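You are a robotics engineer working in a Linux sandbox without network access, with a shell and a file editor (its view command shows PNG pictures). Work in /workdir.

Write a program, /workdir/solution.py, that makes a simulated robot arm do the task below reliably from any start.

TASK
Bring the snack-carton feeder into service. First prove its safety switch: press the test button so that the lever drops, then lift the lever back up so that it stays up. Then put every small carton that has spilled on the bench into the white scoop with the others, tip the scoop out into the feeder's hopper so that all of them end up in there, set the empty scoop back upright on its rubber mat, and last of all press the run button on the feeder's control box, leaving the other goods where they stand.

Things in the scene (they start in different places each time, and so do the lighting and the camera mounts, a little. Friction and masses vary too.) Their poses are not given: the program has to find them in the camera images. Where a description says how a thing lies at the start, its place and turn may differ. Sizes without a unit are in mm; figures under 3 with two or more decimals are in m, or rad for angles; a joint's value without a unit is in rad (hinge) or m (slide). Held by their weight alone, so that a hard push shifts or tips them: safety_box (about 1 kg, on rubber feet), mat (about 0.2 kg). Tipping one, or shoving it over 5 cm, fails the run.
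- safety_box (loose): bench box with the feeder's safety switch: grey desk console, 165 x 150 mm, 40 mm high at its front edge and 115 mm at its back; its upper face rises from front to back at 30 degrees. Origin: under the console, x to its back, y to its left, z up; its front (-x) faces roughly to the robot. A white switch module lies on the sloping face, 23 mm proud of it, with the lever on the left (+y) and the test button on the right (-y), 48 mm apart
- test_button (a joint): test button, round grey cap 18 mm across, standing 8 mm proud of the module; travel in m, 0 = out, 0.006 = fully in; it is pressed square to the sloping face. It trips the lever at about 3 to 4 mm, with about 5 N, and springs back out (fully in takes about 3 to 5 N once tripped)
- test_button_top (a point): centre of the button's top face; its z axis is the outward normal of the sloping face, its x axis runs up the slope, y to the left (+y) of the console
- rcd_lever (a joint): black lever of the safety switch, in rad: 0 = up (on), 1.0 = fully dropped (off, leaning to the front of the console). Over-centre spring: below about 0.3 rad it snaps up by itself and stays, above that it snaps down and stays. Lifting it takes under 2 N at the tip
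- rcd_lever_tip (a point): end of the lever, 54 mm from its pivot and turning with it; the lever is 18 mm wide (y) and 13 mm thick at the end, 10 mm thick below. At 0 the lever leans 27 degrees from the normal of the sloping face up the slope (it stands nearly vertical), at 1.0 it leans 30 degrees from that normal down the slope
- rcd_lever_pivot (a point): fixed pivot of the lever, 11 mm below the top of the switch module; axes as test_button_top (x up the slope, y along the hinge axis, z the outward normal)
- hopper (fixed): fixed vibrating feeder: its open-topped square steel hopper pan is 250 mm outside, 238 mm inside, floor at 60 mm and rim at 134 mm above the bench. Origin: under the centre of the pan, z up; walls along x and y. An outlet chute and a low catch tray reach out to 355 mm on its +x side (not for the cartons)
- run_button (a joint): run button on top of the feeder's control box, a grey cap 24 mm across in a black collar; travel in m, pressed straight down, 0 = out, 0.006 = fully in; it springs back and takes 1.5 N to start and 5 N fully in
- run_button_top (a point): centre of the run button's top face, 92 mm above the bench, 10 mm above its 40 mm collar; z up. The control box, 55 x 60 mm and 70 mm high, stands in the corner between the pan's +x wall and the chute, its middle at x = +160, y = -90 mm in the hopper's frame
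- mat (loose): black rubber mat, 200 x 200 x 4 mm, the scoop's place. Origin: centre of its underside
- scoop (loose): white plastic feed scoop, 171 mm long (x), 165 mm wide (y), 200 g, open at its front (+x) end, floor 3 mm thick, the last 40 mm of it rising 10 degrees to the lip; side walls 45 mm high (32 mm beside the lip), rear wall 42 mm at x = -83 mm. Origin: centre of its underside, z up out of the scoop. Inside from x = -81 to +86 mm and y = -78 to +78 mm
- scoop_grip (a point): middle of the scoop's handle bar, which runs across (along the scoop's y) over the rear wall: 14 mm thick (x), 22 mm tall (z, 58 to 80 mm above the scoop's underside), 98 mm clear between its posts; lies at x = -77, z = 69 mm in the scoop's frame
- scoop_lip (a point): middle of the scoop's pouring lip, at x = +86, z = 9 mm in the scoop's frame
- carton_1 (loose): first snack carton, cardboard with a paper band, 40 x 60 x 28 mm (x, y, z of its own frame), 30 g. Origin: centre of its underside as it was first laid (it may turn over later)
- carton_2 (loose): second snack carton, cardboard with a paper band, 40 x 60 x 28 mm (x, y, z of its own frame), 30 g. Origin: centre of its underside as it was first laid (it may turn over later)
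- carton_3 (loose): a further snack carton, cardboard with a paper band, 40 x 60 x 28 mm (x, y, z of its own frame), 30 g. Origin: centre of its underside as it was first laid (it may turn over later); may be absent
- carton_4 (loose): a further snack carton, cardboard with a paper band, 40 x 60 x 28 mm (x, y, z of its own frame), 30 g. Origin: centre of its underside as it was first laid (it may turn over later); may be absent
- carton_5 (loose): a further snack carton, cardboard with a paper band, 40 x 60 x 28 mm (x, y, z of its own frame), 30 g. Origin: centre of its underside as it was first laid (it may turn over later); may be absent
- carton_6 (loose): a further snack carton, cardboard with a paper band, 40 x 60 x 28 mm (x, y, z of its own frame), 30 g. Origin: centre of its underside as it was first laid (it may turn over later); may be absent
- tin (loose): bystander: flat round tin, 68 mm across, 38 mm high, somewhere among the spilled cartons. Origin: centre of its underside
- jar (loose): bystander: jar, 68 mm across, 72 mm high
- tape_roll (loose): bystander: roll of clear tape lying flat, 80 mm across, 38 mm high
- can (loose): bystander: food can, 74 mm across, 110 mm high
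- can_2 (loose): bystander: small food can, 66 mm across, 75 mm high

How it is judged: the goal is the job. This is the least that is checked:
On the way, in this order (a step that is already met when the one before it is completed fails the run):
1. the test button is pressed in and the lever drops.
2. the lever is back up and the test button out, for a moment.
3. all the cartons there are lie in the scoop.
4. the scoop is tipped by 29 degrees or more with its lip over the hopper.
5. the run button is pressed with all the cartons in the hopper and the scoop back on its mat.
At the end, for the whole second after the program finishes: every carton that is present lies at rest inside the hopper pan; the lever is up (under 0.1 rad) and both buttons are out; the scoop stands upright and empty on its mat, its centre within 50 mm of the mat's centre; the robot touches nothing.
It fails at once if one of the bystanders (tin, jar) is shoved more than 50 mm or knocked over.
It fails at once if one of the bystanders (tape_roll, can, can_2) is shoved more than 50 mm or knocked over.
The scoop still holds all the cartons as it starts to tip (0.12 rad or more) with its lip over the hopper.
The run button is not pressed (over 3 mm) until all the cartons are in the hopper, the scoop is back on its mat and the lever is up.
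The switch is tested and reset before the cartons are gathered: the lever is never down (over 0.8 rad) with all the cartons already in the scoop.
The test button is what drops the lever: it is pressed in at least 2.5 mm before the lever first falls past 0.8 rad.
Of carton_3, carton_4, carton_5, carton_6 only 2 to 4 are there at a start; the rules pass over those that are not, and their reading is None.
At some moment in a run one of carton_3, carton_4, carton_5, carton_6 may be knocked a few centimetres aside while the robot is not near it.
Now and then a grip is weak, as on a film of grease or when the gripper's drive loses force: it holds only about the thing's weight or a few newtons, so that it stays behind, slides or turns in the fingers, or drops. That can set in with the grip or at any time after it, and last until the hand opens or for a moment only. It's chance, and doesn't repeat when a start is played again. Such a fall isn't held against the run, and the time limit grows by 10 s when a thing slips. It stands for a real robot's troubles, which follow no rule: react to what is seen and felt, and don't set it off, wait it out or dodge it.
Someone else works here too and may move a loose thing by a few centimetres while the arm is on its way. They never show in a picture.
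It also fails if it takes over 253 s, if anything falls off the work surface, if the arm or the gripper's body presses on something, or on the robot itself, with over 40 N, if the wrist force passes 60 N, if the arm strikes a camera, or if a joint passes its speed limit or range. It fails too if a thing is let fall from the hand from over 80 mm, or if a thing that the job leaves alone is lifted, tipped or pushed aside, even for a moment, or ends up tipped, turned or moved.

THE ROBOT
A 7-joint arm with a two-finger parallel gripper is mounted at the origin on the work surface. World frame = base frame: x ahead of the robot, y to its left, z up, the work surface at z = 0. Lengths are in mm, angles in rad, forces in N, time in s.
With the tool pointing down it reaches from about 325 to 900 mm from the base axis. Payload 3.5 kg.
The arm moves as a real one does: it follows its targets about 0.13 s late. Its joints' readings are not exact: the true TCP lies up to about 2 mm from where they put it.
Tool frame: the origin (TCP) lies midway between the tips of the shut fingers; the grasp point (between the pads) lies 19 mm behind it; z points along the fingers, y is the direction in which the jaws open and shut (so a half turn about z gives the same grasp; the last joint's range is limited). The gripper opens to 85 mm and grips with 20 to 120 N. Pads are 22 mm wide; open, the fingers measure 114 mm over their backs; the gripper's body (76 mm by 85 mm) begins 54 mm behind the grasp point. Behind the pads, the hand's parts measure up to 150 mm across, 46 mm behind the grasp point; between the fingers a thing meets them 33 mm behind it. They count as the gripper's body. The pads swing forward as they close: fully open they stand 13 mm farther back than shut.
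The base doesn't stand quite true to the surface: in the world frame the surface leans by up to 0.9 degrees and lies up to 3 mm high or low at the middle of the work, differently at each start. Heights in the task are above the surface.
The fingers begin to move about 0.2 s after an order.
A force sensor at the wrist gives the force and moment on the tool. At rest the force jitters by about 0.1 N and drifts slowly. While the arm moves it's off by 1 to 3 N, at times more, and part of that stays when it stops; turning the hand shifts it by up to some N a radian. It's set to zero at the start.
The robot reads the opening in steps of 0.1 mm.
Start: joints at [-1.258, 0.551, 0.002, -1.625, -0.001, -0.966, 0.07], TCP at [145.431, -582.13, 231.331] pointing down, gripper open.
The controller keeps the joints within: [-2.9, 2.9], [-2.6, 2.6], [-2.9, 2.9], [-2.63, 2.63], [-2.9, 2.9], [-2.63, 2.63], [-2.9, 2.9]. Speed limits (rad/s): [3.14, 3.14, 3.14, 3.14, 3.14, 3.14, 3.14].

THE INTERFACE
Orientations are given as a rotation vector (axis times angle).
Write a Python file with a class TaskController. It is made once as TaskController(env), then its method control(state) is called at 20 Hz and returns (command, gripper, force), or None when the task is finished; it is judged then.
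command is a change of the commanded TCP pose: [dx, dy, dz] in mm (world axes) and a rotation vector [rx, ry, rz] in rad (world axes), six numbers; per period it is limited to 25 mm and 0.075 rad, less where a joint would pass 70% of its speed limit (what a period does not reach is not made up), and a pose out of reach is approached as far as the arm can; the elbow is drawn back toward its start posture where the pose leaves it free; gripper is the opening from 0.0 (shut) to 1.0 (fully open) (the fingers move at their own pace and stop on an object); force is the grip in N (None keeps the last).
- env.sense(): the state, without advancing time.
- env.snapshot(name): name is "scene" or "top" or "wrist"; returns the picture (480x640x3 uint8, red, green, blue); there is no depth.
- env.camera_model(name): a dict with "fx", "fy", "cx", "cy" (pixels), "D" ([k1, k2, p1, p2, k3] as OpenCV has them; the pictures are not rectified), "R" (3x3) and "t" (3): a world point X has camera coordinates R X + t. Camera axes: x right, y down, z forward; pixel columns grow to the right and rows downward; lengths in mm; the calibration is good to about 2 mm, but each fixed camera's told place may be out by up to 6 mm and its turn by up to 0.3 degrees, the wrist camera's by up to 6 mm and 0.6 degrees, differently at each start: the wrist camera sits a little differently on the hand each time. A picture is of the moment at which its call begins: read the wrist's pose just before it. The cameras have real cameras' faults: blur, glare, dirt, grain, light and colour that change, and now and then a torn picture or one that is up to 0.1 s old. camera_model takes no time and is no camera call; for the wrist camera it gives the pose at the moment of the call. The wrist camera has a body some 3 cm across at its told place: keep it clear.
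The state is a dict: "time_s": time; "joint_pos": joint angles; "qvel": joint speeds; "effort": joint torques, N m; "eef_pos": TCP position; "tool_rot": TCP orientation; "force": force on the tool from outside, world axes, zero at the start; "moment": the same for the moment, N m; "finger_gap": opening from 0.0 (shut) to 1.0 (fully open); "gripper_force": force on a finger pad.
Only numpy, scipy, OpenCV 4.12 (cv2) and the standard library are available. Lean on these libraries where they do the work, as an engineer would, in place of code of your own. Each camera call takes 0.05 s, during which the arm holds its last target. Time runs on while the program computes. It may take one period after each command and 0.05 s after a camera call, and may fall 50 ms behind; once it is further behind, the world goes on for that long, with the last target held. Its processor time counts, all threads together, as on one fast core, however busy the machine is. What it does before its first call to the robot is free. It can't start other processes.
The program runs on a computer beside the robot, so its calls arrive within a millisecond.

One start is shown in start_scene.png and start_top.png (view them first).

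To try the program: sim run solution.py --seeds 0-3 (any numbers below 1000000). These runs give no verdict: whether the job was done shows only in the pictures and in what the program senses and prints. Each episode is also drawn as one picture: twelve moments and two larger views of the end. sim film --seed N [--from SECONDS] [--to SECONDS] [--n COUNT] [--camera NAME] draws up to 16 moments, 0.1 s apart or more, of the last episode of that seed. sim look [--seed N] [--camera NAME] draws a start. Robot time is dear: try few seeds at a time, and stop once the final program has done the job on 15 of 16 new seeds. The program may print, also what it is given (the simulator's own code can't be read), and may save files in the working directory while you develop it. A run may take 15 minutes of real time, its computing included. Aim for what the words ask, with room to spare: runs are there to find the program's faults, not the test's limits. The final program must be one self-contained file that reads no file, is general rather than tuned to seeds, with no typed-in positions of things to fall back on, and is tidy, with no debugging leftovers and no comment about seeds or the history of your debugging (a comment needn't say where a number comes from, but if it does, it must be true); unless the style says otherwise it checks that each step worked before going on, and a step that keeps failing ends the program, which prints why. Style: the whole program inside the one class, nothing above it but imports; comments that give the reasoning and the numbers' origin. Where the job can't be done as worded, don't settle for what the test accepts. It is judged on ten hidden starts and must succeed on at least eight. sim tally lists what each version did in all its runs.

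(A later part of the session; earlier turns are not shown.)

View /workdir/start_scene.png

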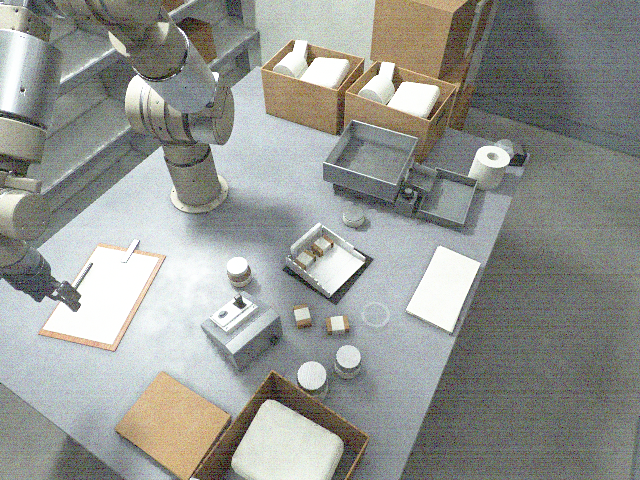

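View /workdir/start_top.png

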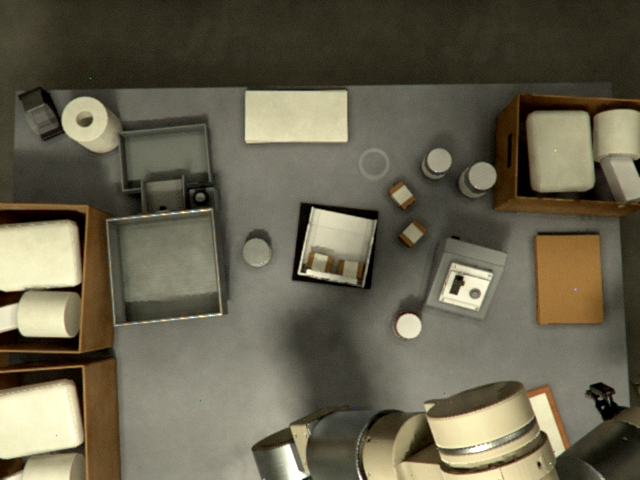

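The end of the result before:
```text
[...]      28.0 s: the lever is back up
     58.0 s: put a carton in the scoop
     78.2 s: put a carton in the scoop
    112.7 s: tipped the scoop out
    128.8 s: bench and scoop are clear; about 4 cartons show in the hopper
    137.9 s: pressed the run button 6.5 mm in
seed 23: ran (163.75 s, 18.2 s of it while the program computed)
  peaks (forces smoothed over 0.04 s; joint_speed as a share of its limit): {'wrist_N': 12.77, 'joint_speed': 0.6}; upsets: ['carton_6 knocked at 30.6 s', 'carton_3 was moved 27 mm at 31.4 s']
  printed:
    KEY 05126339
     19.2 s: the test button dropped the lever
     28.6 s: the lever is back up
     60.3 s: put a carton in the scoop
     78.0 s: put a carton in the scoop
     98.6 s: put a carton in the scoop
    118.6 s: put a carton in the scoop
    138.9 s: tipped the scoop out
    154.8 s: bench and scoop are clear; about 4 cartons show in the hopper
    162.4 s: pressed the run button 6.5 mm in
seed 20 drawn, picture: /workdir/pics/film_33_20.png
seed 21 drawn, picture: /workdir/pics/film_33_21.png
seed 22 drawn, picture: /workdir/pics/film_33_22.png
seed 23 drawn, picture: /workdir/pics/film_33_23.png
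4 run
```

```bash
cd /workdir; cat > ver.py <<'E'
from show import *
import glob,os
rows=[]
for s in sys.argv[1:]:
    c,V,L=load(s)
    T=[v for v in V if v.name=='top']; W=[v for v in V if v.name=='wrist']
    full=[v for v in W if v.things and v.things[0][0]=='scoop' and v.cartons][-1]
    cr=lambda v,y,x,h,w: cv2.resize(v.raw[y:y+h,x:x+w,::-1],(int(w*380/h),380),interpolation=2)
    r=np.hstack([cr(T[0],90,100,290,460),cr(T[-1],90,100,290,460),cr(full,20,190,240,250),cr(W[-2],0,170,280,290)]); cv2.putText(r,s,(5,30),0,1,(0,255,255),2); rows.append(r)
    Q=np.array([l[0]['joint_pos'] for l in L]);print(s,Q.min(0),Q.max(0))
cv2.imwrite('a.png',np.vstack(rows))
E
python3 ver.py 20 21 22 23; sed -n '/ 78.2 /,/^10[0-9]\./p' d/run22.txt | cut -c1-250; grep -hE "grasp|place|feel \[" d/run2[0-3].txt
```

View /workdir/a.png

```text
20 [-1.26  0.14 -0.53 -2.21 -0.59 -1.54 -2.03] [ 1.04  0.93  0.4  -1.22  0.43 -0.19  2.24]
21 [-1.26  0.07 -0.4  -2.32 -0.41 -1.67 -1.85] [ 1.01  0.89  0.33 -1.4   0.29 -0.09  1.83]
22 [-1.26  0.07 -0.39 -2.16 -0.57 -1.68 -1.89] [ 1.01  0.9   0.45 -1.06  0.29 -0.24  2.33]
23 [-1.26  0.05 -0.41 -2.19 -0.42 -1.79 -1.67] [ 0.98  1.02  0.39 -1.29  1.29 -0.23  2.23]
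 78.2   SAY put a carton in the scoop
 83.3   cartons wrist 24 z-4.7 []
 83.3   cartons wrist 25 z-4.7 []
 83.3   cartons wrist 24 z-4.7 []
 83.3   cartons wrist 25 z-4.7 []
 86.6   fit console [26] [ 507.72 -405.89   -2.2 ] [-19.68   0.32   0.54] share 0.67
 86.6   cartons wrist 26 z-4.5 []
 86.6   cartons wrist 27 z-4.5 []
 86.6   cartons wrist 26 z-4.5 []
 86.6   cartons wrist 27 z-4.5 []
 89.9   cartons wrist 28 z-4.8 []
 89.9   cartons wrist 29 z-4.8 []
 89.9   cartons wrist 28 z-4.8 []
 89.9   cartons wrist 29 z-4.8 []
 92.8   cartons wrist 30 z-4.6 []
 92.8   cartons wrist 31 z-4.6 []
 92.8   cartons wrist 30 z-4.6 []
 92.8   cartons wrist 31 z-4.6 []
 94.8   search scoop [33, 34] [578.37 -18.88   1.72  -0.12] 0.75
 94.8   search mat [33, 34] [578.51 -20.68  -2.31  -0.16] 0.78
 94.8   cartons top 33 z-3.1 ['432,248,-5d h28:0.83', '472,252,2d h28:0.85', '392,240,-2d h28:0.83', '505,250,21d h28:0.80', '592,262,3d h28:0.76', '472,235,0d h28:0.71', '640,-405,132d h60:0.71', '622,-530,92d h60:0.68', '730,-348,135d h60:0.68', '6
 94.8   cartons scene 34 z-3.1 []
100.3   fit scoop [35] [578.43 -19.01   1.87] [-6.78  0.26 -0.12] share 0.95
 17.1   feel [-2.83  0.37  4.12] maxF 12.1
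 41.9   grasp [ 651.08 -174.79    7.62] yaw 6.90 lean 0.00 w 40 open 60 room 24.2
 53.1   place [-1.55 58.12 34.05]
 62.3   grasp [456.32 109.15   3.68] yaw 5.30 lean 0.00 w 40 open 60 room 18.7
 75.3   place [  7.16 -57.96  14.18]
 85.0   grasp [425.    25.     4.28] yaw 7.13 lean 0.00 w 40 open 60 room 51.0
 95.9   place [ 49.34 -41.91  30.26]
105.5   grasp [ 562.5  -174.      6.96] yaw 7.19 lean 0.00 w 40 open 60 room 19.1
114.1   place [52.34 42.09 30.8 ]
148.3   feel [-0.14 -0.31  6.17] maxF 7.8
163.1   feel [-0.12 -0.19  9.99] maxF 12.9
 17.0   feel [-2.07  1.27  3.41] maxF 12.5
 44.7   grasp [503.5   56.5    6.41] yaw 5.09 lean 0.00 w 40 open 60 room 18.0
 54.0   place [  6.91 -42.01  10.12]
 63.4   grasp [ 592.9  -248.53    6.95] yaw 5.85 lean 0.30 w 60 open 80 room 13.2
 73.5   place [-4.64 31.96 28.25]
106.4   feel [0.79 0.02 8.57] maxF 12.4
122.2   feel [-0.12 -0.72  9.35] maxF 11.7
 17.0   feel [-2.56  0.75  3.9 ] maxF 12.4
 44.1   grasp [ 560.5  -262.5     1.73] yaw 5.96 lean 0.00 w 60 open 72 room 13.1
 53.2   place [-5.18 41.92 42.52]
 62.0   grasp [434.    82.5    3.21] yaw 5.06 lean 0.00 w 40 open 60 room 17.1
 72.7   place [ -5.14 -42.06  34.12]
120.2   feel [0.34 0.09 7.57] maxF 15.1
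136.7   feel [-0.19 -0.12  9.73] maxF 12.7
 17.6   feel [-1.59  0.97  2.21] maxF 12.4
 44.9   grasp [ 412.5 -136.     8.9] yaw 5.33 lean 0.00 w 40 open 60 room 18.9
 54.6   place [ -4.92 -42.14  34.12]
 63.4   grasp [ 605.   -217.5     7.13] yaw 4.77 lean 0.00 w 60 open 80 room 14.7
 72.7   place [ 1.11 41.82 42.52]
 82.1   grasp [448.1  199.98   9.39] yaw 4.59 lean -0.60 w 40 open 60 room 18.5
 92.8   place [ 52.03 -37.04  18.77]
102.2   grasp [ 494.29 -280.5    10.33] yaw 4.19 lean 0.45 w 60 open 80 room 13.2
112.7   place [45.34 41.85 40.2 ]
146.2   feel [ 0.55 -0.02  8.18] maxF 5.8
161.2   feel [ 0.04 -0.11  8.94] maxF 13.5
```

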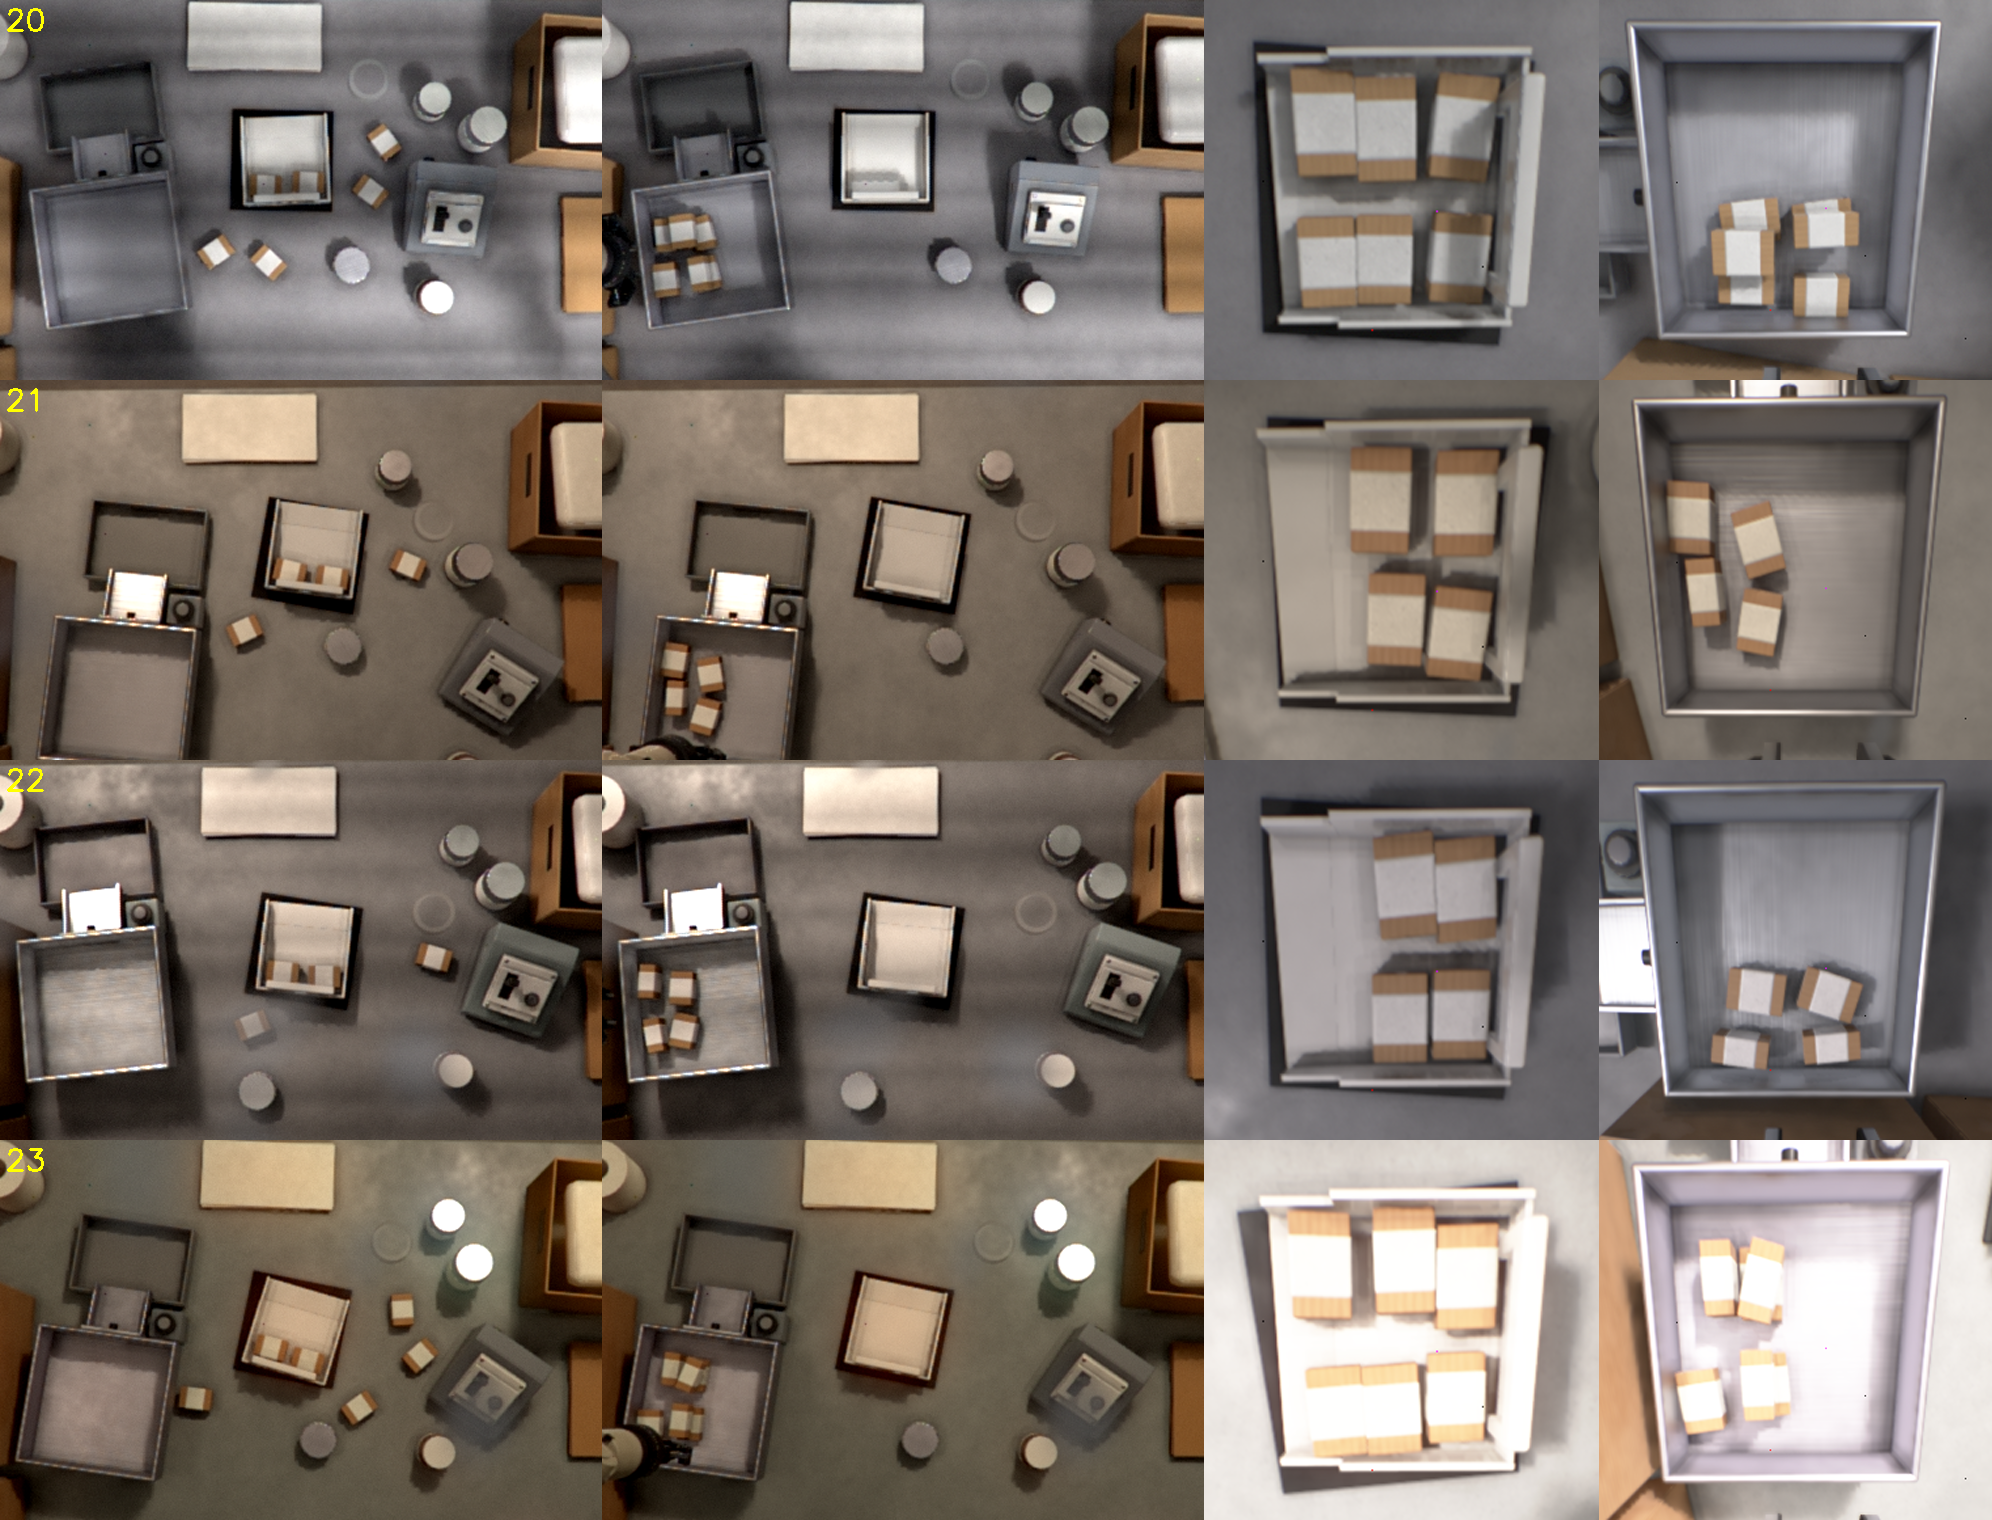

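```bash
cd /workdir; python3 - <<'E'
from ed import rep
rep('src/3vision.py','''        # Where the pan's overhang, 54 up, hides the bench, a missing part is not held against a match.
''','''        # Close up, a part hidden by the pan's overhang (54 high) is not held against a match.
        # From afar the rest would be too few pixels to tell from a striped shadow.
''',"if hidden[patch].any():",'if view.name == "wrist" and hidden[patch].any():')
s=open('src/5task.py').read()
a=s.index("    def spilled_cartons");b=s.index("    CLEAR_MATCH =")
s=s[:a]+'''    def misses(self, place):
        """How often the wrist camera has looked here for a carton and found none."""
        return sum(np.linalg.norm(p[:2] - place[:2]) < 25 for p in self.false_alarms)

    def spilled_cartons(self, views):
        """The cartons that distant views show outside scoop and hopper."""
        centre, half = self.WORK_AREA
        centre = np.r_[centre[:2], self.bench_z(centre)]
        seen = [(carton, view) for view in views
                for carton in self.find_cartons(view, centre, half, wanted=self.on_bench)
                if self.on_bench(view, carton.pose[:3])]
        spilled = []
        for carton, view in sorted(seen, key=lambda pair: -pair[0].score):
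            # Cartons score over 0.8 and clutter seldom over 0.75. The stronger the
            # evidence, the more fruitless close looks it takes to dismiss it.
            twice = self.seconded(carton, [c for c, other in seen if other is not view], 18)
            if carton.score > self.CLEAR_MATCH:
                patience = np.inf if twice else 3
            else:
                patience = int(twice or carton.score > 0.78)
            if self.misses(carton.pose) < patience and not self.seconded(carton, spilled, 25):
                spilled.append(carton)
        return spilled

'''+s[b:]
open('src/5task.py','w').write(s)
rep('src/5task.py','''        misses = sum(np.linalg.norm(p - place) < 25 for p in self.false_alarms)
''','',"[misses % 3]","[self.misses(place) % 3]",
'''        """Pick up cartons until the fixed cameras, with the arm out of their way, see no more."""
        for _ in range(5):''','''        """Pick up cartons until none of the cameras sees any more on the bench."""
        for _ in range(6):''',
'''            if not spilled:
                return
''','''            if not spilled and not self.tipped:
                # Dirt or the console can hide one from both fixed cameras, so look from high up too.
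                middle = np.mean([self.poses[name][:3] for name in ("console", "scoop", "hopper")], axis=0)
                spilled = self.spilled_cartons([(yield from self.look(middle, 640, self.pointing_down(0)))])
            if not spilled:
                return
''','''            if not self.holding:
                self.say("no firm grip on the carton")
                yield from self.fingers(grasp.opening)
        yield from self.move(grasp.position - 130 * inward, speed=170)
        return self.still_holding()
''','''            if self.holding and (yield from self.move(above, speed=150, stop=lambda: not self.grip_is_firm())):
                return True
            self.say("no firm grip on the carton")
            yield from self.wait(0.25)
            if self.still_holding():
                yield from self.feel([grasp.position - 2 * inward], 30, 5)  # set it back down
            self.holding = False
            yield from self.fingers(grasp.opening)
        yield from self.move(above, speed=150)
        return False
''','''        yield from self.travel(grasp.position - 130 * inward, grasp.turn)
''','''        above = grasp.position - 130 * inward
        yield from self.travel(above, grasp.turn)
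''',"position - 11 * normal","position - 13 * normal",
"[lip_at(0.3, -20, 140), lip_at(0.6, -20, 120), lip_at(0.9, -40, 120), lip_at(1.05, -55, 145)]","[lip_at(0.3, -15, 140), lip_at(0.7, -50, 118), lip_at(1.05, -60, 140)]",
'''        # so the cartons fall only 60; then it draws back and up, clear of the heap.''','''        # so the cartons fall only about 60, and draws back to spread them. They start to slide
        # near 0.55 rad (measured); 1.05 is enough for a friction coefficient of 1.2.''',
"+ 4 * self.UP, 110, 0.5)","+ 4 * self.UP, 110)","loaded = any(c.score > 0.7 for c in left)","loaded = any(c.score > 0.78 for c in left)","count = sum(c.score > 0.7 for","count = sum(c.score > 0.78 for",
'''f"bench and scoop are clear; about {len(cartons)} cartons show in the hopper"''','''f"bench and scoop are clear; {len(cartons)} cartons show on top of the heap in the hopper"''',
'''                yield from self.move(np.r_[self.target[:2], self.TRAVEL_Z])
                yield from self.settle()
                self.say(f"pressed the run button {stroke:.1f} mm in")
''','''                self.say(f"pressed the run button {stroke:.1f} mm in")
                yield from self.park()
''','''self.scoop_is_loose, 130)):
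''','''self.scoop_is_loose, 130)):
                self.say(f"lifted the scoop with {load} cartons")
''')
E
cat src/*.py > solution.py; python3 - <<'E'
from show import *
for s in (9,20,21,22,23,3,6):
    c,V,L=load(s); c.false_alarms=[]
    print(s,[['%.0f,%.0f:%.2f'%(*k.pose[:2],k.score) for k in c.spilled_cartons(V[v.i:v.i+2])] for v in V if v.name=='top' and any(t[0]=='scoop' for t in v.things) and v.i>0])
E
./go.sh 12,24,25; python3 ver.py 12 24 25; cat src/5task.py
```

View /workdir/a.png

```text
9 [['668,-222:0.90', '422,-180:0.90', '362,195:0.88'], [], [], [], [], [], []]
20 [['635,-182:0.91', '448,122:0.91', '425,25:0.91', '562,-172:0.87'], [], []]
21 [['505,55:0.86', '595,-252:0.84'], [], []]
22 [['558,-262:0.91', '432,82:0.90'], [], []]
23 [['412,-138:0.93', '605,-218:0.91', '448,195:0.91', '492,-282:0.85'], [], []]
3 [['575,-245:0.92', '378,-222:0.92', '422,88:0.91'], [], []]
6 [['608,-258:0.91', '462,-165:0.90', '498,-265:0.90', '658,-118:0.88'], [], []]
seed 12: ran (148.8 s, 14.5 s of it while the program computed)
  peaks (forces smoothed over 0.04 s; joint_speed as a share of its limit): {'wrist_N': 13.79, 'joint_speed': 0.47}; upsets: ['carton_3 knocked at 14.1 s']
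  printed:
    KEY 05311073
     18.3 s: the test button dropped the lever
     28.1 s: the lever is back up
     58.4 s: put a carton in the scoop
     78.7 s: put a carton in the scoop
     99.4 s: put a carton in the scoop
    116.7 s: lifted the scoop with 5 cartons
    122.2 s: tipped the scoop out
    138.0 s: bench and scoop are clear; 5 cartons show on top of the heap in the hopper
    144.8 s: pressed the run button 6.4 mm in
seed 24: ran (171.28 s, 27.38 s of it while the program computed)
  peaks (forces smoothed over 0.04 s; joint_speed as a share of its limit): {'wrist_N': 16.9, 'joint_speed': 0.65}; upsets: ['carton_3 knocked at 27.7 s', 'carton_3 was moved 35 mm at 46.2 s']
  printed:
    KEY 05270840
     17.7 s: the test button dropped the lever
     27.6 s: the lever is back up
     59.3 s: put a carton in the scoop
     79.0 s: put a carton in the scoop
    100.8 s: the grip on the scoop is weak; gripping again
    136.3 s: lifted the scoop with 0 cartons
    142.3 s: tipped the scoop out
    159.2 s: bench and scoop are clear; 3 cartons show on top of the heap in the hopper
    167.2 s: pressed the run button 6.5 mm in
seed 25: ran (32.4 s, 3.0 s of it while the program computed)
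  peaks (forces smoothed over 0.04 s; joint_speed as a share of its limit): {'wrist_N': 13.82, 'joint_speed': 0.51}
  printed:
    KEY 05076429
     30.9 s: giving up: the test button does not drop the lever
seed 12 drawn, picture: /workdir/pics/film_36_12.png
seed 24 drawn, picture: /workdir/pics/film_36_24.png
seed 25 drawn, picture: /workdir/pics/film_36_25.png
3 run
12 [-1.26  0.06 -0.46 -2.18 -0.45 -1.72 -1.7 ] [ 0.95  0.99  0.38 -0.98  0.32 -0.29  1.72]
24 [-1.26  0.04 -0.47 -2.21 -0.6  -1.65 -2.01] [ 0.99  0.91  0.28 -1.04  0.35 -0.36  2.41]
    # ------------------------------------------------------------ measuring

    def fixed_views(self):
        return [self.picture("top"), self.picture("scene")]

    def locate(self, name, views):
        """Rough pose from the fixed cameras, anywhere ahead of the robot and within its reach."""
        self.poses[name], _ = self.search(name, views, *self.WORK_AREA, np.arange(-np.pi, np.pi, 0.06), 4)
        self.poses[name][2] = self.bench_z(self.poses[name])

    WORK_AREA = (np.array([560.0, 0, 0, 0, 0, 0]), (340, 600))  # middle and half sizes

    def refind(self, name, view, spread=SLIDING):
        """Update a pose from one wrist view; the thing may have been moved by some centimetres."""
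        old = self.poses[name]
        pose, _ = self.search(name, [view], old, 80, old[3] + np.linspace(-0.4, 0.4, 21), 2.5)
        pose, share = self.fit(name, pose, [view], spread)
        if share > self.GOOD_FIT:
            self.poses[name] = pose
        return share > self.GOOD_FIT

    def update_if_moved(self, name, view):
        """Find a thing again if a wrist view should show it but does not, at its known pose."""
        model, pose = self.models[name], self.poses[name]
        shown = self.in_view(view, self.project(view, self.to_world(pose, model[:, :3]))).mean()
        if shown > 0.7 and self.share(model, pose, view) < 0.4:
            self.refind(name, view)

    def follow(self, name, views):
        """Update a pose from the fixed cameras if they see that the thing has been moved."""
        old = self.poses[name]
        pose, score = self.search(name, views, old, 100, old[3] + np.linspace(-0.5, 0.5, 25), 2)
        if score > 0.35 and (np.linalg.norm(pose[:2] - old[:2]) > 5 or abs(pose[3] - old[3]) > 0.06):
            self.poses[name] = pose

    def survey(self, name, aim, stations):
        """Measure a thing and calibrate the wrist camera from several (yaw, sideways tilt, distance).

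        Turning the hand shows the camera's sideways error, tilting it the error in depth.
        """
        for _ in range(3):
            views, sightings = [], []
            for yaw, tilt, distance in stations:
                pose = self.poses[name]
                turn = self.pointing_down(pose[3] + yaw) * Rotation.from_euler("x", tilt)
                views.append((yield from self.look(self.to_world(pose, aim), distance, turn)))
                self.refind(name, views[-1], self.FREE)
                sightings.append(self.poses[name])
            pose, share = self.fit(name, self.poses[name], views, self.FREE, sightings=sightings)
            if share > self.GOOD_FIT:
                self.poses[name], self.footings[name] = pose, pose[:3] - (0, 0, 4 * (name == "scoop"))
                return
            self.say(f"the {name} does not fit its pictures; looking again")
            if not self.refind(name, views[-1]):
                yield from self.park()
                self.locate(name, self.fixed_views())
        raise self.Failure(f"cannot make out the {name}")

    def park(self):
        """Look down into the hopper; from there the arm hides the bench from neither fixed camera."""
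        hopper = self.poses["hopper"]
        yaw = self.nearest_yaw(hopper, hopper[3], np.pi / 2)
        return (yield from self.look(self.to_world(hopper, (0, 0, 134)), 340, self.pointing_down(yaw)))

    def align_fixed_cameras(self, views):
        """Shift each fixed camera to agree with the wrist camera. The median ignores a moved thing."""
        for view in views:
            errors = []
            for name in ("console", "scoop", "hopper"):
                pose = self.poses[name]
                errors.append(self.search(name, [view], pose, 28, [pose[3]], 2)[0][:3] - pose[:3])
            self.mount[view.name][:3] = view.camera["R"] @ np.median(errors, axis=0)

    def inside(self, name, point, half):
        return np.all(np.abs(self.to_local(self.poses[name], point[:3])[:2]) < half)

    # ----------------------------------------------------- the safety switch

    def push_button(self, position, normal, turn):
        """Press a button home. Returns the stroke felt, from the first touch to the hard stop."""
        yield from self.travel(position + 14 * normal, turn)
        yield from self.move(position + 7 * normal)
        yield from self.wait(0.2)
        rest = yield from self.mean_force()
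        untouched = deepest = self.tool()[0]
        # Both buttons take at most about 5 N, so 9 N is the end of their 6 mm travel.
        for command in self.feel([position - 13 * normal], 7, 9):
            yield command
            deepest = self.tool()[0]
            if (self.state["force"] - rest) @ normal < 0.8:
                untouched = deepest
        yield from self.move(position + 14 * normal)
        return (untouched - deepest) @ normal

    def lever_point(self, angle, radius, below=0.0, aside=0.0):
        """World point of the lever: along it, toward its lower face, and along its hinge."""
        lean = np.radians(27) - angle
        point = self.LEVER_PIVOT + (radius * np.sin(lean) - below * np.cos(lean), aside,
                                    radius * np.cos(lean) + below * np.sin(lean))
        return self.to_world(self.poses["console"], self.to_world(self.FACE, point))

    def lever_is_down(self, yaw):
        """Look from above: only a dropped lever hides the white module in front of its slot."""
        for distance in (240, 280, 330):
            turn = self.pointing_down(self.poses["console"][3] + yaw)
            view = yield from self.look(self.lever_point(0, 0), distance, turn)
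            if self.refind("console", view):
                break
        else:
            raise self.Failure("lost sight of the console")

        def shade(points):
            return np.median(self.sample(view.grey, self.project(view, np.array(points))))

        # Where a dropped lever would be, on a scale from the black slot (0) to the white strip
        # beside it (1), which has the same steps and shade: about 1 when up, under 0.4 when down.
        slot = self.to_world(self.FACE, [(x, 24, 0) for x in range(-12, 32, 4)])
        black = shade(self.to_world(self.poses["console"], slot))
        lever, beside = (np.array([shade([self.lever_point(1, radius, -6, y) for y in across])
                                   for radius in range(35, 48, 2)]) - black
                         for across in ((-4, 0, 4), (-16, -19, -22)))
        return np.median(lever / np.maximum(beside, 1)) < 0.68

    def prove_switch(self):
        yield from self.survey("console", self.FACE[:3],
                               [(-1.2, -0.35, 300), (0, 0, 330), (np.pi / 2, 0.35, 260)])
        # The hand stays upright (square to the face it could not reach a near console),
        # jaws along the slope so that it is narrow beside the lever, and moves along the
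        # face's normal. The fingertips' uphill edge, 7 mm from the TCP, meets the cap.
        for attempt in itertools.count():
            if (yield from self.lever_is_down(np.pi / 2)) and attempt:
                break
            if attempt == 3:
                raise self.Failure("the test button does not drop the lever")
            console = self.poses["console"]
            button = self.to_world(console, self.to_world(self.FACE, self.TEST_BUTTON) - (7, 0, 0))
            normal = self.axes(console) @ self.axes(self.FACE)[:, 2]
            yield from self.push_button(button, normal, self.pointing_down(console[3] + np.pi / 2))
        self.say("the test button dropped the lever")

        # The side of the fingers follows the lever's tip along its arc, rising a little
        # faster so that friction cannot wedge it, to 0.15 rad: halfway from the snap to the stop.
        for attempt in itertools.count():
            if not (yield from self.lever_is_down(0)) and attempt:
                break
            if attempt == 3:
                raise self.Failure("the lever does not stay up")
            console = self.poses["console"]
            back = self.axes(console)[:, 0]
            arc = [self.lever_point(angle, 54, 6.5) - 11 * back - overlap * self.UP
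                   for angle, overlap in np.linspace((1.2, 15), (0.15, 9), 12)]
            yield from self.travel(arc[0] - 8 * back, self.pointing_down(console[3]))
            yield from self.feel(arc, 25, 8)
            yield from self.move(self.target - 10 * back + 5 * self.UP)
        self.say("the lever is back up")

    # -------------------------------------------------- gathering the cartons

    def on_bench(self, view, place):
        """Whether a carton seen at this place would be on the bench, not in the scoop or the hopper.

        The line of sight decides for the hopper, since a carton can lie under its pan.
        Behind the hopper the fixed cameras see only the hopper and the parked arm.
        """
        hopper = self.poses["hopper"]
        eye, top = self.to_local(hopper, [self.eye(view), place + 24 * self.UP])
        at_rim = top + (eye - top) * (134 - top[2]) / (eye[2] - top[2])
        behind = top[1] * np.sign(self.to_local(hopper, self.poses["mat"][:3])[1]) < -125
        return not (behind or np.abs(at_rim[:2]).max() < 125 or self.inside("scoop", place, 84))

    @staticmethod
    def seconded(carton, others, within):
        return any(np.linalg.norm(other.pose[:2] - carton.pose[:2]) < within for other in others)

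    def misses(self, place):
        """How often the wrist camera has looked here for a carton and found none."""
        return sum(np.linalg.norm(p[:2] - place[:2]) < 25 for p in self.false_alarms)

    def spilled_cartons(self, views):
        """The cartons that distant views show outside scoop and hopper."""
        centre, half = self.WORK_AREA
        centre = np.r_[centre[:2], self.bench_z(centre)]
        seen = [(carton, view) for view in views
                for carton in self.find_cartons(view, centre, half, wanted=self.on_bench)
                if self.on_bench(view, carton.pose[:3])]
        spilled = []
        for carton, view in sorted(seen, key=lambda pair: -pair[0].score):
            # Cartons score over 0.8 and clutter seldom over 0.75. The stronger the
            # evidence, the more fruitless close looks it takes to dismiss it.
            twice = self.seconded(carton, [c for c, other in seen if other is not view], 18)
            if carton.score > self.CLEAR_MATCH:
                patience = np.inf if twice else 3
            else:
                patience = int(twice or carton.score > 0.78)
            if self.misses(carton.pose) < patience and not self.seconded(carton, spilled, 25):
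                spilled.append(carton)
        return spilled

    CLEAR_MATCH = 0.84

    def study_carton(self, rough):
        """Measure the carton that a fixed camera saw, and its neighbours. Returns (carton, grasp) or None."""
        place = np.r_[rough.pose[:2], self.bench_z(rough.pose)]
        # Two views, 90 apart along the picture's wide side, tell how tall the neighbours are.
        if self.inside("hopper", place, 160):
            # The pan overhangs its base, so a carton this close is viewed from farther out.
            hopper = self.poses["hopper"]
            wall = np.abs(self.to_local(hopper, place)[:2]).argmax()
            turn = self.pointing_down(self.nearest_yaw(place, hopper[3] + (1 - wall) * np.pi / 2, np.pi))
            away, offsets = place - hopper[:3], (230, 140)
        else:
            turn = self.pointing_down(self.nearest_yaw(place, rough.pose[3], np.pi / 2))
            away, offsets = self.target - place, (90, 0)
        aside = turn.apply([0, 1, 0])
        aside *= np.copysign(1, aside @ away)
        # After a miss here, stand elsewhere, which moves glare and dirt off the carton.
        stand = place + turn.apply([(0, -70, 70)[self.misses(place) % 3], 0, 0])
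        views = []
        for offset, distance in zip(offsets, (470, 420)):
            views.append((yield from self.look(stand + offset * aside, distance, turn)))
        for name in ("console", "scoop"):
            self.update_if_moved(name, views[0])

        sure = []
        for faintest in (0.1, 0.03):
            first, second = (self.find_cartons(view, place, 140, 0.55, self.on_bench, faintest) for view in views)
            # Close up, a carton in full view scores over 0.9; a lesser match needs both views.
< truncated lines 272-360 >
...st_yaw(scoop, grasp.yaw + scoop[3] - grasp.held[3], np.pi)
            packed = yield from self.look_at_scoop(yaw)
            if not self.still_holding():
                return
            position, turn = self.plan_placing(carton, grasp, packed, tight)
        yield from self.travel(position + 28 * self.UP, turn)
        if self.still_holding():
            yield from self.feel([position + 2.5 * self.UP], 25, 5)
        if self.still_holding():
            yield from self.fingers(self.gap() + 6)
            yield from self.move(self.target + 35 * self.UP, speed=80)
            self.holding = False
            self.say(f"put a carton in the {'hopper' if self.tipped else 'scoop'}")

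    def gather(self):
        """Pick up cartons until none of the cameras sees any more on the bench."""
        for _ in range(6):
            yield from self.park()
            views = self.fixed_views()
            self.follow("scoop", views)
            self.follow("mat", views)
            spilled = self.spilled_cartons(views)
            if not spilled and not self.tipped:
                # Dirt or the console can hide one from both fixed cameras, so look from high up too.
                middle = np.mean([self.poses[name][:3] for name in ("console", "scoop", "hopper")], axis=0)
                spilled = self.spilled_cartons([(yield from self.look(middle, 640, self.pointing_down(0)))])
            if not spilled:
                return
            for index, rough in enumerate(spilled):
                for again in (False, True):
                    self.opening = self.STROKE
                    plan = yield from self.study_carton(rough)
                    if plan is None:
                        break
                    # Found twice in the same place, it needs no last look, which flare can blind.
                    confirmed = again and self.seconded(rough, plan[:1], 5)
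                    if (yield from self.grasp_carton(*plan, confirmed)):
                        yield from self.deliver(*plan, tight=len(spilled) - index > 2)
                        break
                    rough = plan[0]
        raise self.Failure("a carton is still on the bench")

    # ------------------------------------------------------------- the scoop

    def hand_for(self, scoop):
        """Tool pose that holds the scoop at this pose."""
        place, yaw = self.scoop_grasp
        return self.to_world(scoop, place), Rotation.from_matrix(self.axes(scoop)) * self.pointing_down(yaw)

    def scoop_is_loose(self):
        """The grip has gone weak, or the 14 mm handle (it reads 12) has turned in it or left it."""
        return not self.grip_is_firm() or abs(self.gap() - 13) > 4

    def scoop_is_gone(self):
        return self.gap() < 7

    def take_scoop(self, heading, load):
        """Grip the handle from above, the way round that lets the wrist turn the scoop to heading.

        Returns the number of cartons in it; with fewer than load it is left standing.
        """
        for along in (0, 0, 25, -25):  # a carton may lie in the way of the middle
            scoop = self.poses["scoop"]
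            side = min((-np.pi / 2, np.pi / 2), key=lambda s: max(
                abs(self.wrist_turn(scoop, yaw + s)) for yaw in (scoop[3], heading)))
            self.scoop_grasp = (-77, along, 69 - 19), side  # the pads' middle on the handle's middle
            self.opening = 32
            count = sum(c.score > 0.78 for c in (yield from self.look_at_scoop(scoop[3] + side)))
            if count < load:
                return count
            position, turn = self.hand_for(self.poses["scoop"])
            above = position - turn.apply([0, 0, 38])
            yield from self.travel(above, turn)
            if (yield from self.feel([position], 26, 7)) is None:
                yield from self.fingers(0, 120)  # the load levers 0.3 N m against the pads
                if not self.scoop_is_loose():
                    return count
                yield from self.fingers(32)
            self.say("no firm grip on the scoop")
            yield from self.move(above, speed=80)
        raise self.Failure("cannot grip the scoop")

    def carry_scoop(self, poses, stop, speed=170, spin=0.8):
        for pose in poses:
            if not (yield from self.move(*self.hand_for(pose), speed, spin, stop)):
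                return False
        return True

    def raised(self, pose):
        """Over a pose, 20 above the hopper's rim, leaning back a little to keep the load in."""
        return np.r_[pose[:2], self.poses["hopper"][2] + 158, pose[3], -0.05, 0]

    def on_mat(self):
        """The scoop's place: on the middle of the mat and square to it, its handle toward the robot."""
        mat = self.poses["mat"]
        outward = np.arctan2(mat[1], mat[0])
        return np.r_[mat[:3] + 4 * self.UP, outward + self.wrap(mat[3] - outward, np.pi / 2), 0, 0]

    def set_scoop_down(self, pose, droop=0.0):
        """Lower the scoop until it bears and let go.

        If it droops from the fingers, the handle comes down on an arc about the
        lip's place, so that the lip lands there and the scoop unfolds flat.
        """
        position, turn = self.hand_for(pose)
        handle = np.array([-77, 0, 69]) - self.SCOOP_LIP
        # The last part is slow: the stiff contact adds 1.4 N for every mm/s (measured).
        slow = 0.17 if droop else 0.07
        path = [position + self.axes(pose) @ (Rotation.from_euler("y", angle).apply(handle) - handle)
                for angle in np.linspace(max(droop, slow), slow, 8)]
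        yield from self.move(np.r_[path[0][:2], max(self.target[2], path[0][2])], turn, 170, 0.8)
        yield from self.move(path[0], speed=150, stop=self.scoop_is_gone)
        yield from self.settle()
        borne = droop > slow and (yield from self.feel(path, 30, 6)) is not None
        if not borne and not self.scoop_is_gone():
            yield from self.feel([position, position - 7 * self.UP], 9, 4)
        kept = not self.scoop_is_gone()
        yield from self.fingers(32)
        yield from self.move(self.target + 45 * self.UP, speed=80)
        return kept

    def free_place(self):
        """Where to put the scoop after a spill: on the mat, or the nearest clear bench beside it."""
        views = self.fixed_views()
        self.follow("mat", views)
        home = self.on_mat()
        obstacles = self.solids("console", "hopper")
        obstacles += [self.carton_solid(c) for view in views + [self.picture("wrist")]
                      for c in self.find_cartons(view, home, 300, 0.7)]
        obstacles += [self.round_solid(g) for g in self.find_goods(views, home, 330) if g[4] > 0.35]
        floor = np.c_[self.grid((0, 0), 86, 21.5).reshape(-1, 2), np.full(81, 20)]
        poses = [home + (x, y, 0, turn, 0, 0) for x, y in self.grid((0, 0), 200, 20).reshape(-1, 2)
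                 for turn in (0, -0.5, 0.5) if 430 < np.hypot(home[0] + x, home[1] + y) < 680]
        points = np.array([self.to_world(pose, floor) for pose in poses])
        room = np.min([d(points).min(axis=1) for d in obstacles], axis=0)
        return poses[np.argmax(np.minimum(room, 20) - 0.03 * np.linalg.norm(poses - home, axis=1))]

    def rescue_scoop(self):
        """The grip on the scoop has failed aloft: put it down if it is still held, and find it again."""
        self.say("the scoop has dropped" if self.scoop_is_gone() else "the scoop is slipping")
        if not self.scoop_is_gone():
            # Hanging from its handle the scoop reaches 175 down; that must clear the hopper's rim.
            yaw = self.yaw_and_tilt(self.target, self.target_turn)[0]
            yield from self.move(np.r_[self.target[:2], 310], speed=120)
            yield from self.move(self.target, self.pointing_down(yaw))
            yield from self.settle()
        if not self.scoop_is_gone():
            place = self.free_place()
            yield from self.set_scoop_down(place, droop=1.0 if self.scoop_is_loose() else 0.2)
        yield from self.fingers(32)
        yield from self.park()
        self.locate("scoop", self.fixed_views())
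        yield from self.measure_fallen_scoop()

    def measure_fallen_scoop(self):
        """Fit the scoop to two wrist views, starting from several leans: it may lie across something."""
        rough = self.poses["scoop"]
        turn = self.pointing_down(self.nearest_yaw(rough, rough[3], np.pi / 2))
        views = []
        for aside in (-45, 45):
            views.append((yield from self.look(rough[:3] + turn.apply([0, aside, 0]), 440, turn)))
        fits = []
        for pitch, roll in itertools.product((0, -0.25, 0.25, -0.5, 0.5), (0, -0.25, 0.25)):
            lean = np.array([0, 0, 85 * (np.sin(abs(pitch)) + np.sin(abs(roll))), 0, pitch, roll])
            pose, _ = self.search("scoop", views, rough + lean, 60, rough[3] + np.linspace(-0.3, 0.3, 11), 3)
            fits.append(self.fit("scoop", pose, views, np.array([20, 20, 20, 0.2, 0.2, 0.2])))
        pose, share = max(fits, key=lambda fit: fit[1])
        if share < self.GOOD_FIT:
            raise self.Failure("the scoop has fallen over or cannot be found")
        self.poses["scoop"] = pose

    def lift_scoop(self, heading):
        """Grip the scoop and raise it. Returns False if it slipped and the bench must be looked over."""
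        load = 0
        for _ in range(4):
            count = yield from self.take_scoop(heading, load)
            if count < load:
                return False
            load, start = count, self.poses["scoop"]
            if (yield from self.carry_scoop([self.raised(start)], self.scoop_is_loose, 130)):
                self.say(f"lifted the scoop with {load} cartons")
                return True
            if self.scoop_is_gone() or self.tool()[0][2] - self.hand_for(start)[0][2] > 50:
                yield from self.rescue_scoop()
                return False
            self.say("the grip on the scoop is weak; gripping again")
            yield from self.set_scoop_down(start, droop=0.17)
        raise self.Failure("the scoop keeps slipping")

    def return_scoop(self, *via):
        home = self.on_mat()
        if ((yield from self.carry_scoop([*via, self.raised(home)], self.scoop_is_loose))
                and (yield from self.set_scoop_down(home))):
            self.poses["scoop"] = home
        else:
            yield from self.rescue_scoop()

    def pour(self):
        """Tip the scoop out over the hopper's wall that faces the mat, and put it back."""
        hopper = self.poses["hopper"]
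        toward = hopper[:2] - self.poses["mat"][:2]
        # Along the hopper's y axis: its +x side has the chute, its -x side is too near the robot.
        heading = hopper[3] + np.copysign(np.pi / 2, toward @ self.axes(hopper)[:2, 1])

        def lip_at(tilt, ahead, height):
            pose = np.r_[0, 0, 0, heading, tilt, 0]
            lip = hopper[:3] + (ahead * np.cos(heading), ahead * np.sin(heading), height)
            return np.r_[lip - self.to_world(pose, self.SCOOP_LIP), pose[3:]]

        def upset():
            return self.scoop_is_gone() or np.linalg.norm(self.state["force"]) > 15

        # The lip sinks into the pan as the tilt lifts the floor off the rim (always 20 clear),
        # so the cartons fall only about 60, and draws back to spread them. They start to slide
        # near 0.55 rad (measured); 1.05 is enough for a friction coefficient of 1.2.
        tipping = [lip_at(0.3, -15, 140), lip_at(0.7, -50, 118), lip_at(1.05, -60, 140)]
        if not (yield from self.lift_scoop(heading)):
            return
        if (yield from self.carry_scoop([lip_at(-0.05, -20, 172)], self.scoop_is_loose)):
            self.tipped = True
            if (yield from self.carry_scoop(tipping, upset, 80, 0.35)):
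                yield from self.wait(0.3)
                self.follow("mat", self.fixed_views())
                self.say("tipped the scoop out")
                yield from self.return_scoop(lip_at(0, -55, 175))
                return
        yield from self.rescue_scoop()

    # --------------------------------------------------------------- the job

    def load_hopper(self):
        """Do whatever is still undone until the bench is clear and the empty scoop is on its mat."""
        loaded = True
        for _ in range(5):
            yield from self.gather()
            if loaded:
                yield from self.pour()
            elif np.linalg.norm(self.poses["scoop"][:2] - self.poses["mat"][:2]) > 22:
                self.say("the scoop is off the middle of its mat")
                if (yield from self.lift_scoop(self.on_mat()[3])):
                    yield from self.return_scoop()
            else:
                return
            if self.tipped:
                scoop = self.poses["scoop"]
                left = yield from self.look_at_scoop(self.nearest_yaw(scoop, scoop[3], np.pi / 2))
                loaded = any(c.score > 0.78 for c in left)
        raise self.Failure("cannot get the scoop emptied and back on its mat")

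    def start_feeder(self):
        hopper = self.poses["hopper"]
        view = yield from self.park()
        cartons = self.find_cartons(view, hopper[:3] + 60 * self.UP, 125, 0.5)
        if not cartons:
            raise self.Failure("the cartons are not in the hopper")
        self.say(f"bench and scoop are clear; {len(cartons)} cartons show on top of the heap in the hopper")
        # Jaws along the pan's wall: the fingers are narrow enough that way for the 35 beside it.
        self.opening = 0
        turn = self.pointing_down(self.nearest_yaw(hopper, hopper[3], np.pi))
        for _ in range(3):
            view = yield from self.look(self.to_world(hopper, self.RUN_BUTTON), 240, turn)
            pose, share = self.fit("cap", hopper, [view], np.array([4, 4, 0, 0, 0, 0]))
            button = self.to_world(pose if share > self.GOOD_FIT else hopper, self.RUN_BUTTON)
            stroke = yield from self.push_button(button, self.UP, turn)
            if stroke > 3.5:
                self.say(f"pressed the run button {stroke:.1f} mm in")
                yield from self.park()
                return
        raise self.Failure("the run button does not go in")

    def run(self):
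        self.opening = 0
        first_views = self.fixed_views()
        for name in ("console", "scoop", "hopper"):
            self.locate(name, first_views)
        yield from self.prove_switch()

        self.opening = self.STROKE
        yield from self.survey("scoop", (0, 0, 0), [(0, 0.15, 400), (0, -0.15, 340)])
        self.poses["mat"] = self.poses["scoop"] - (0, 0, 4, 0, 0, 0)
        yield from self.survey("hopper", (50, 0, 134), [(0, -0.25, 420), (0, 0, 400)])
        self.align_fixed_cameras(first_views)
        yield from self.load_hopper()
        yield from self.start_feeder()
Traceback (most recent call last):
  File "/workdir/ver.py", line 7, in <module>
    full=[v for v in W if v.things and v.things[0][0]=='scoop' and v.cartons][-1]
         ~~~~~~~~~~~~~~~~~~~~~~~~~~~~~~~~~~~~~~~~~~~~~~~~~~~~~~~~~~~~~~~~~~~~^^^^
IndexError: list index out of range
```

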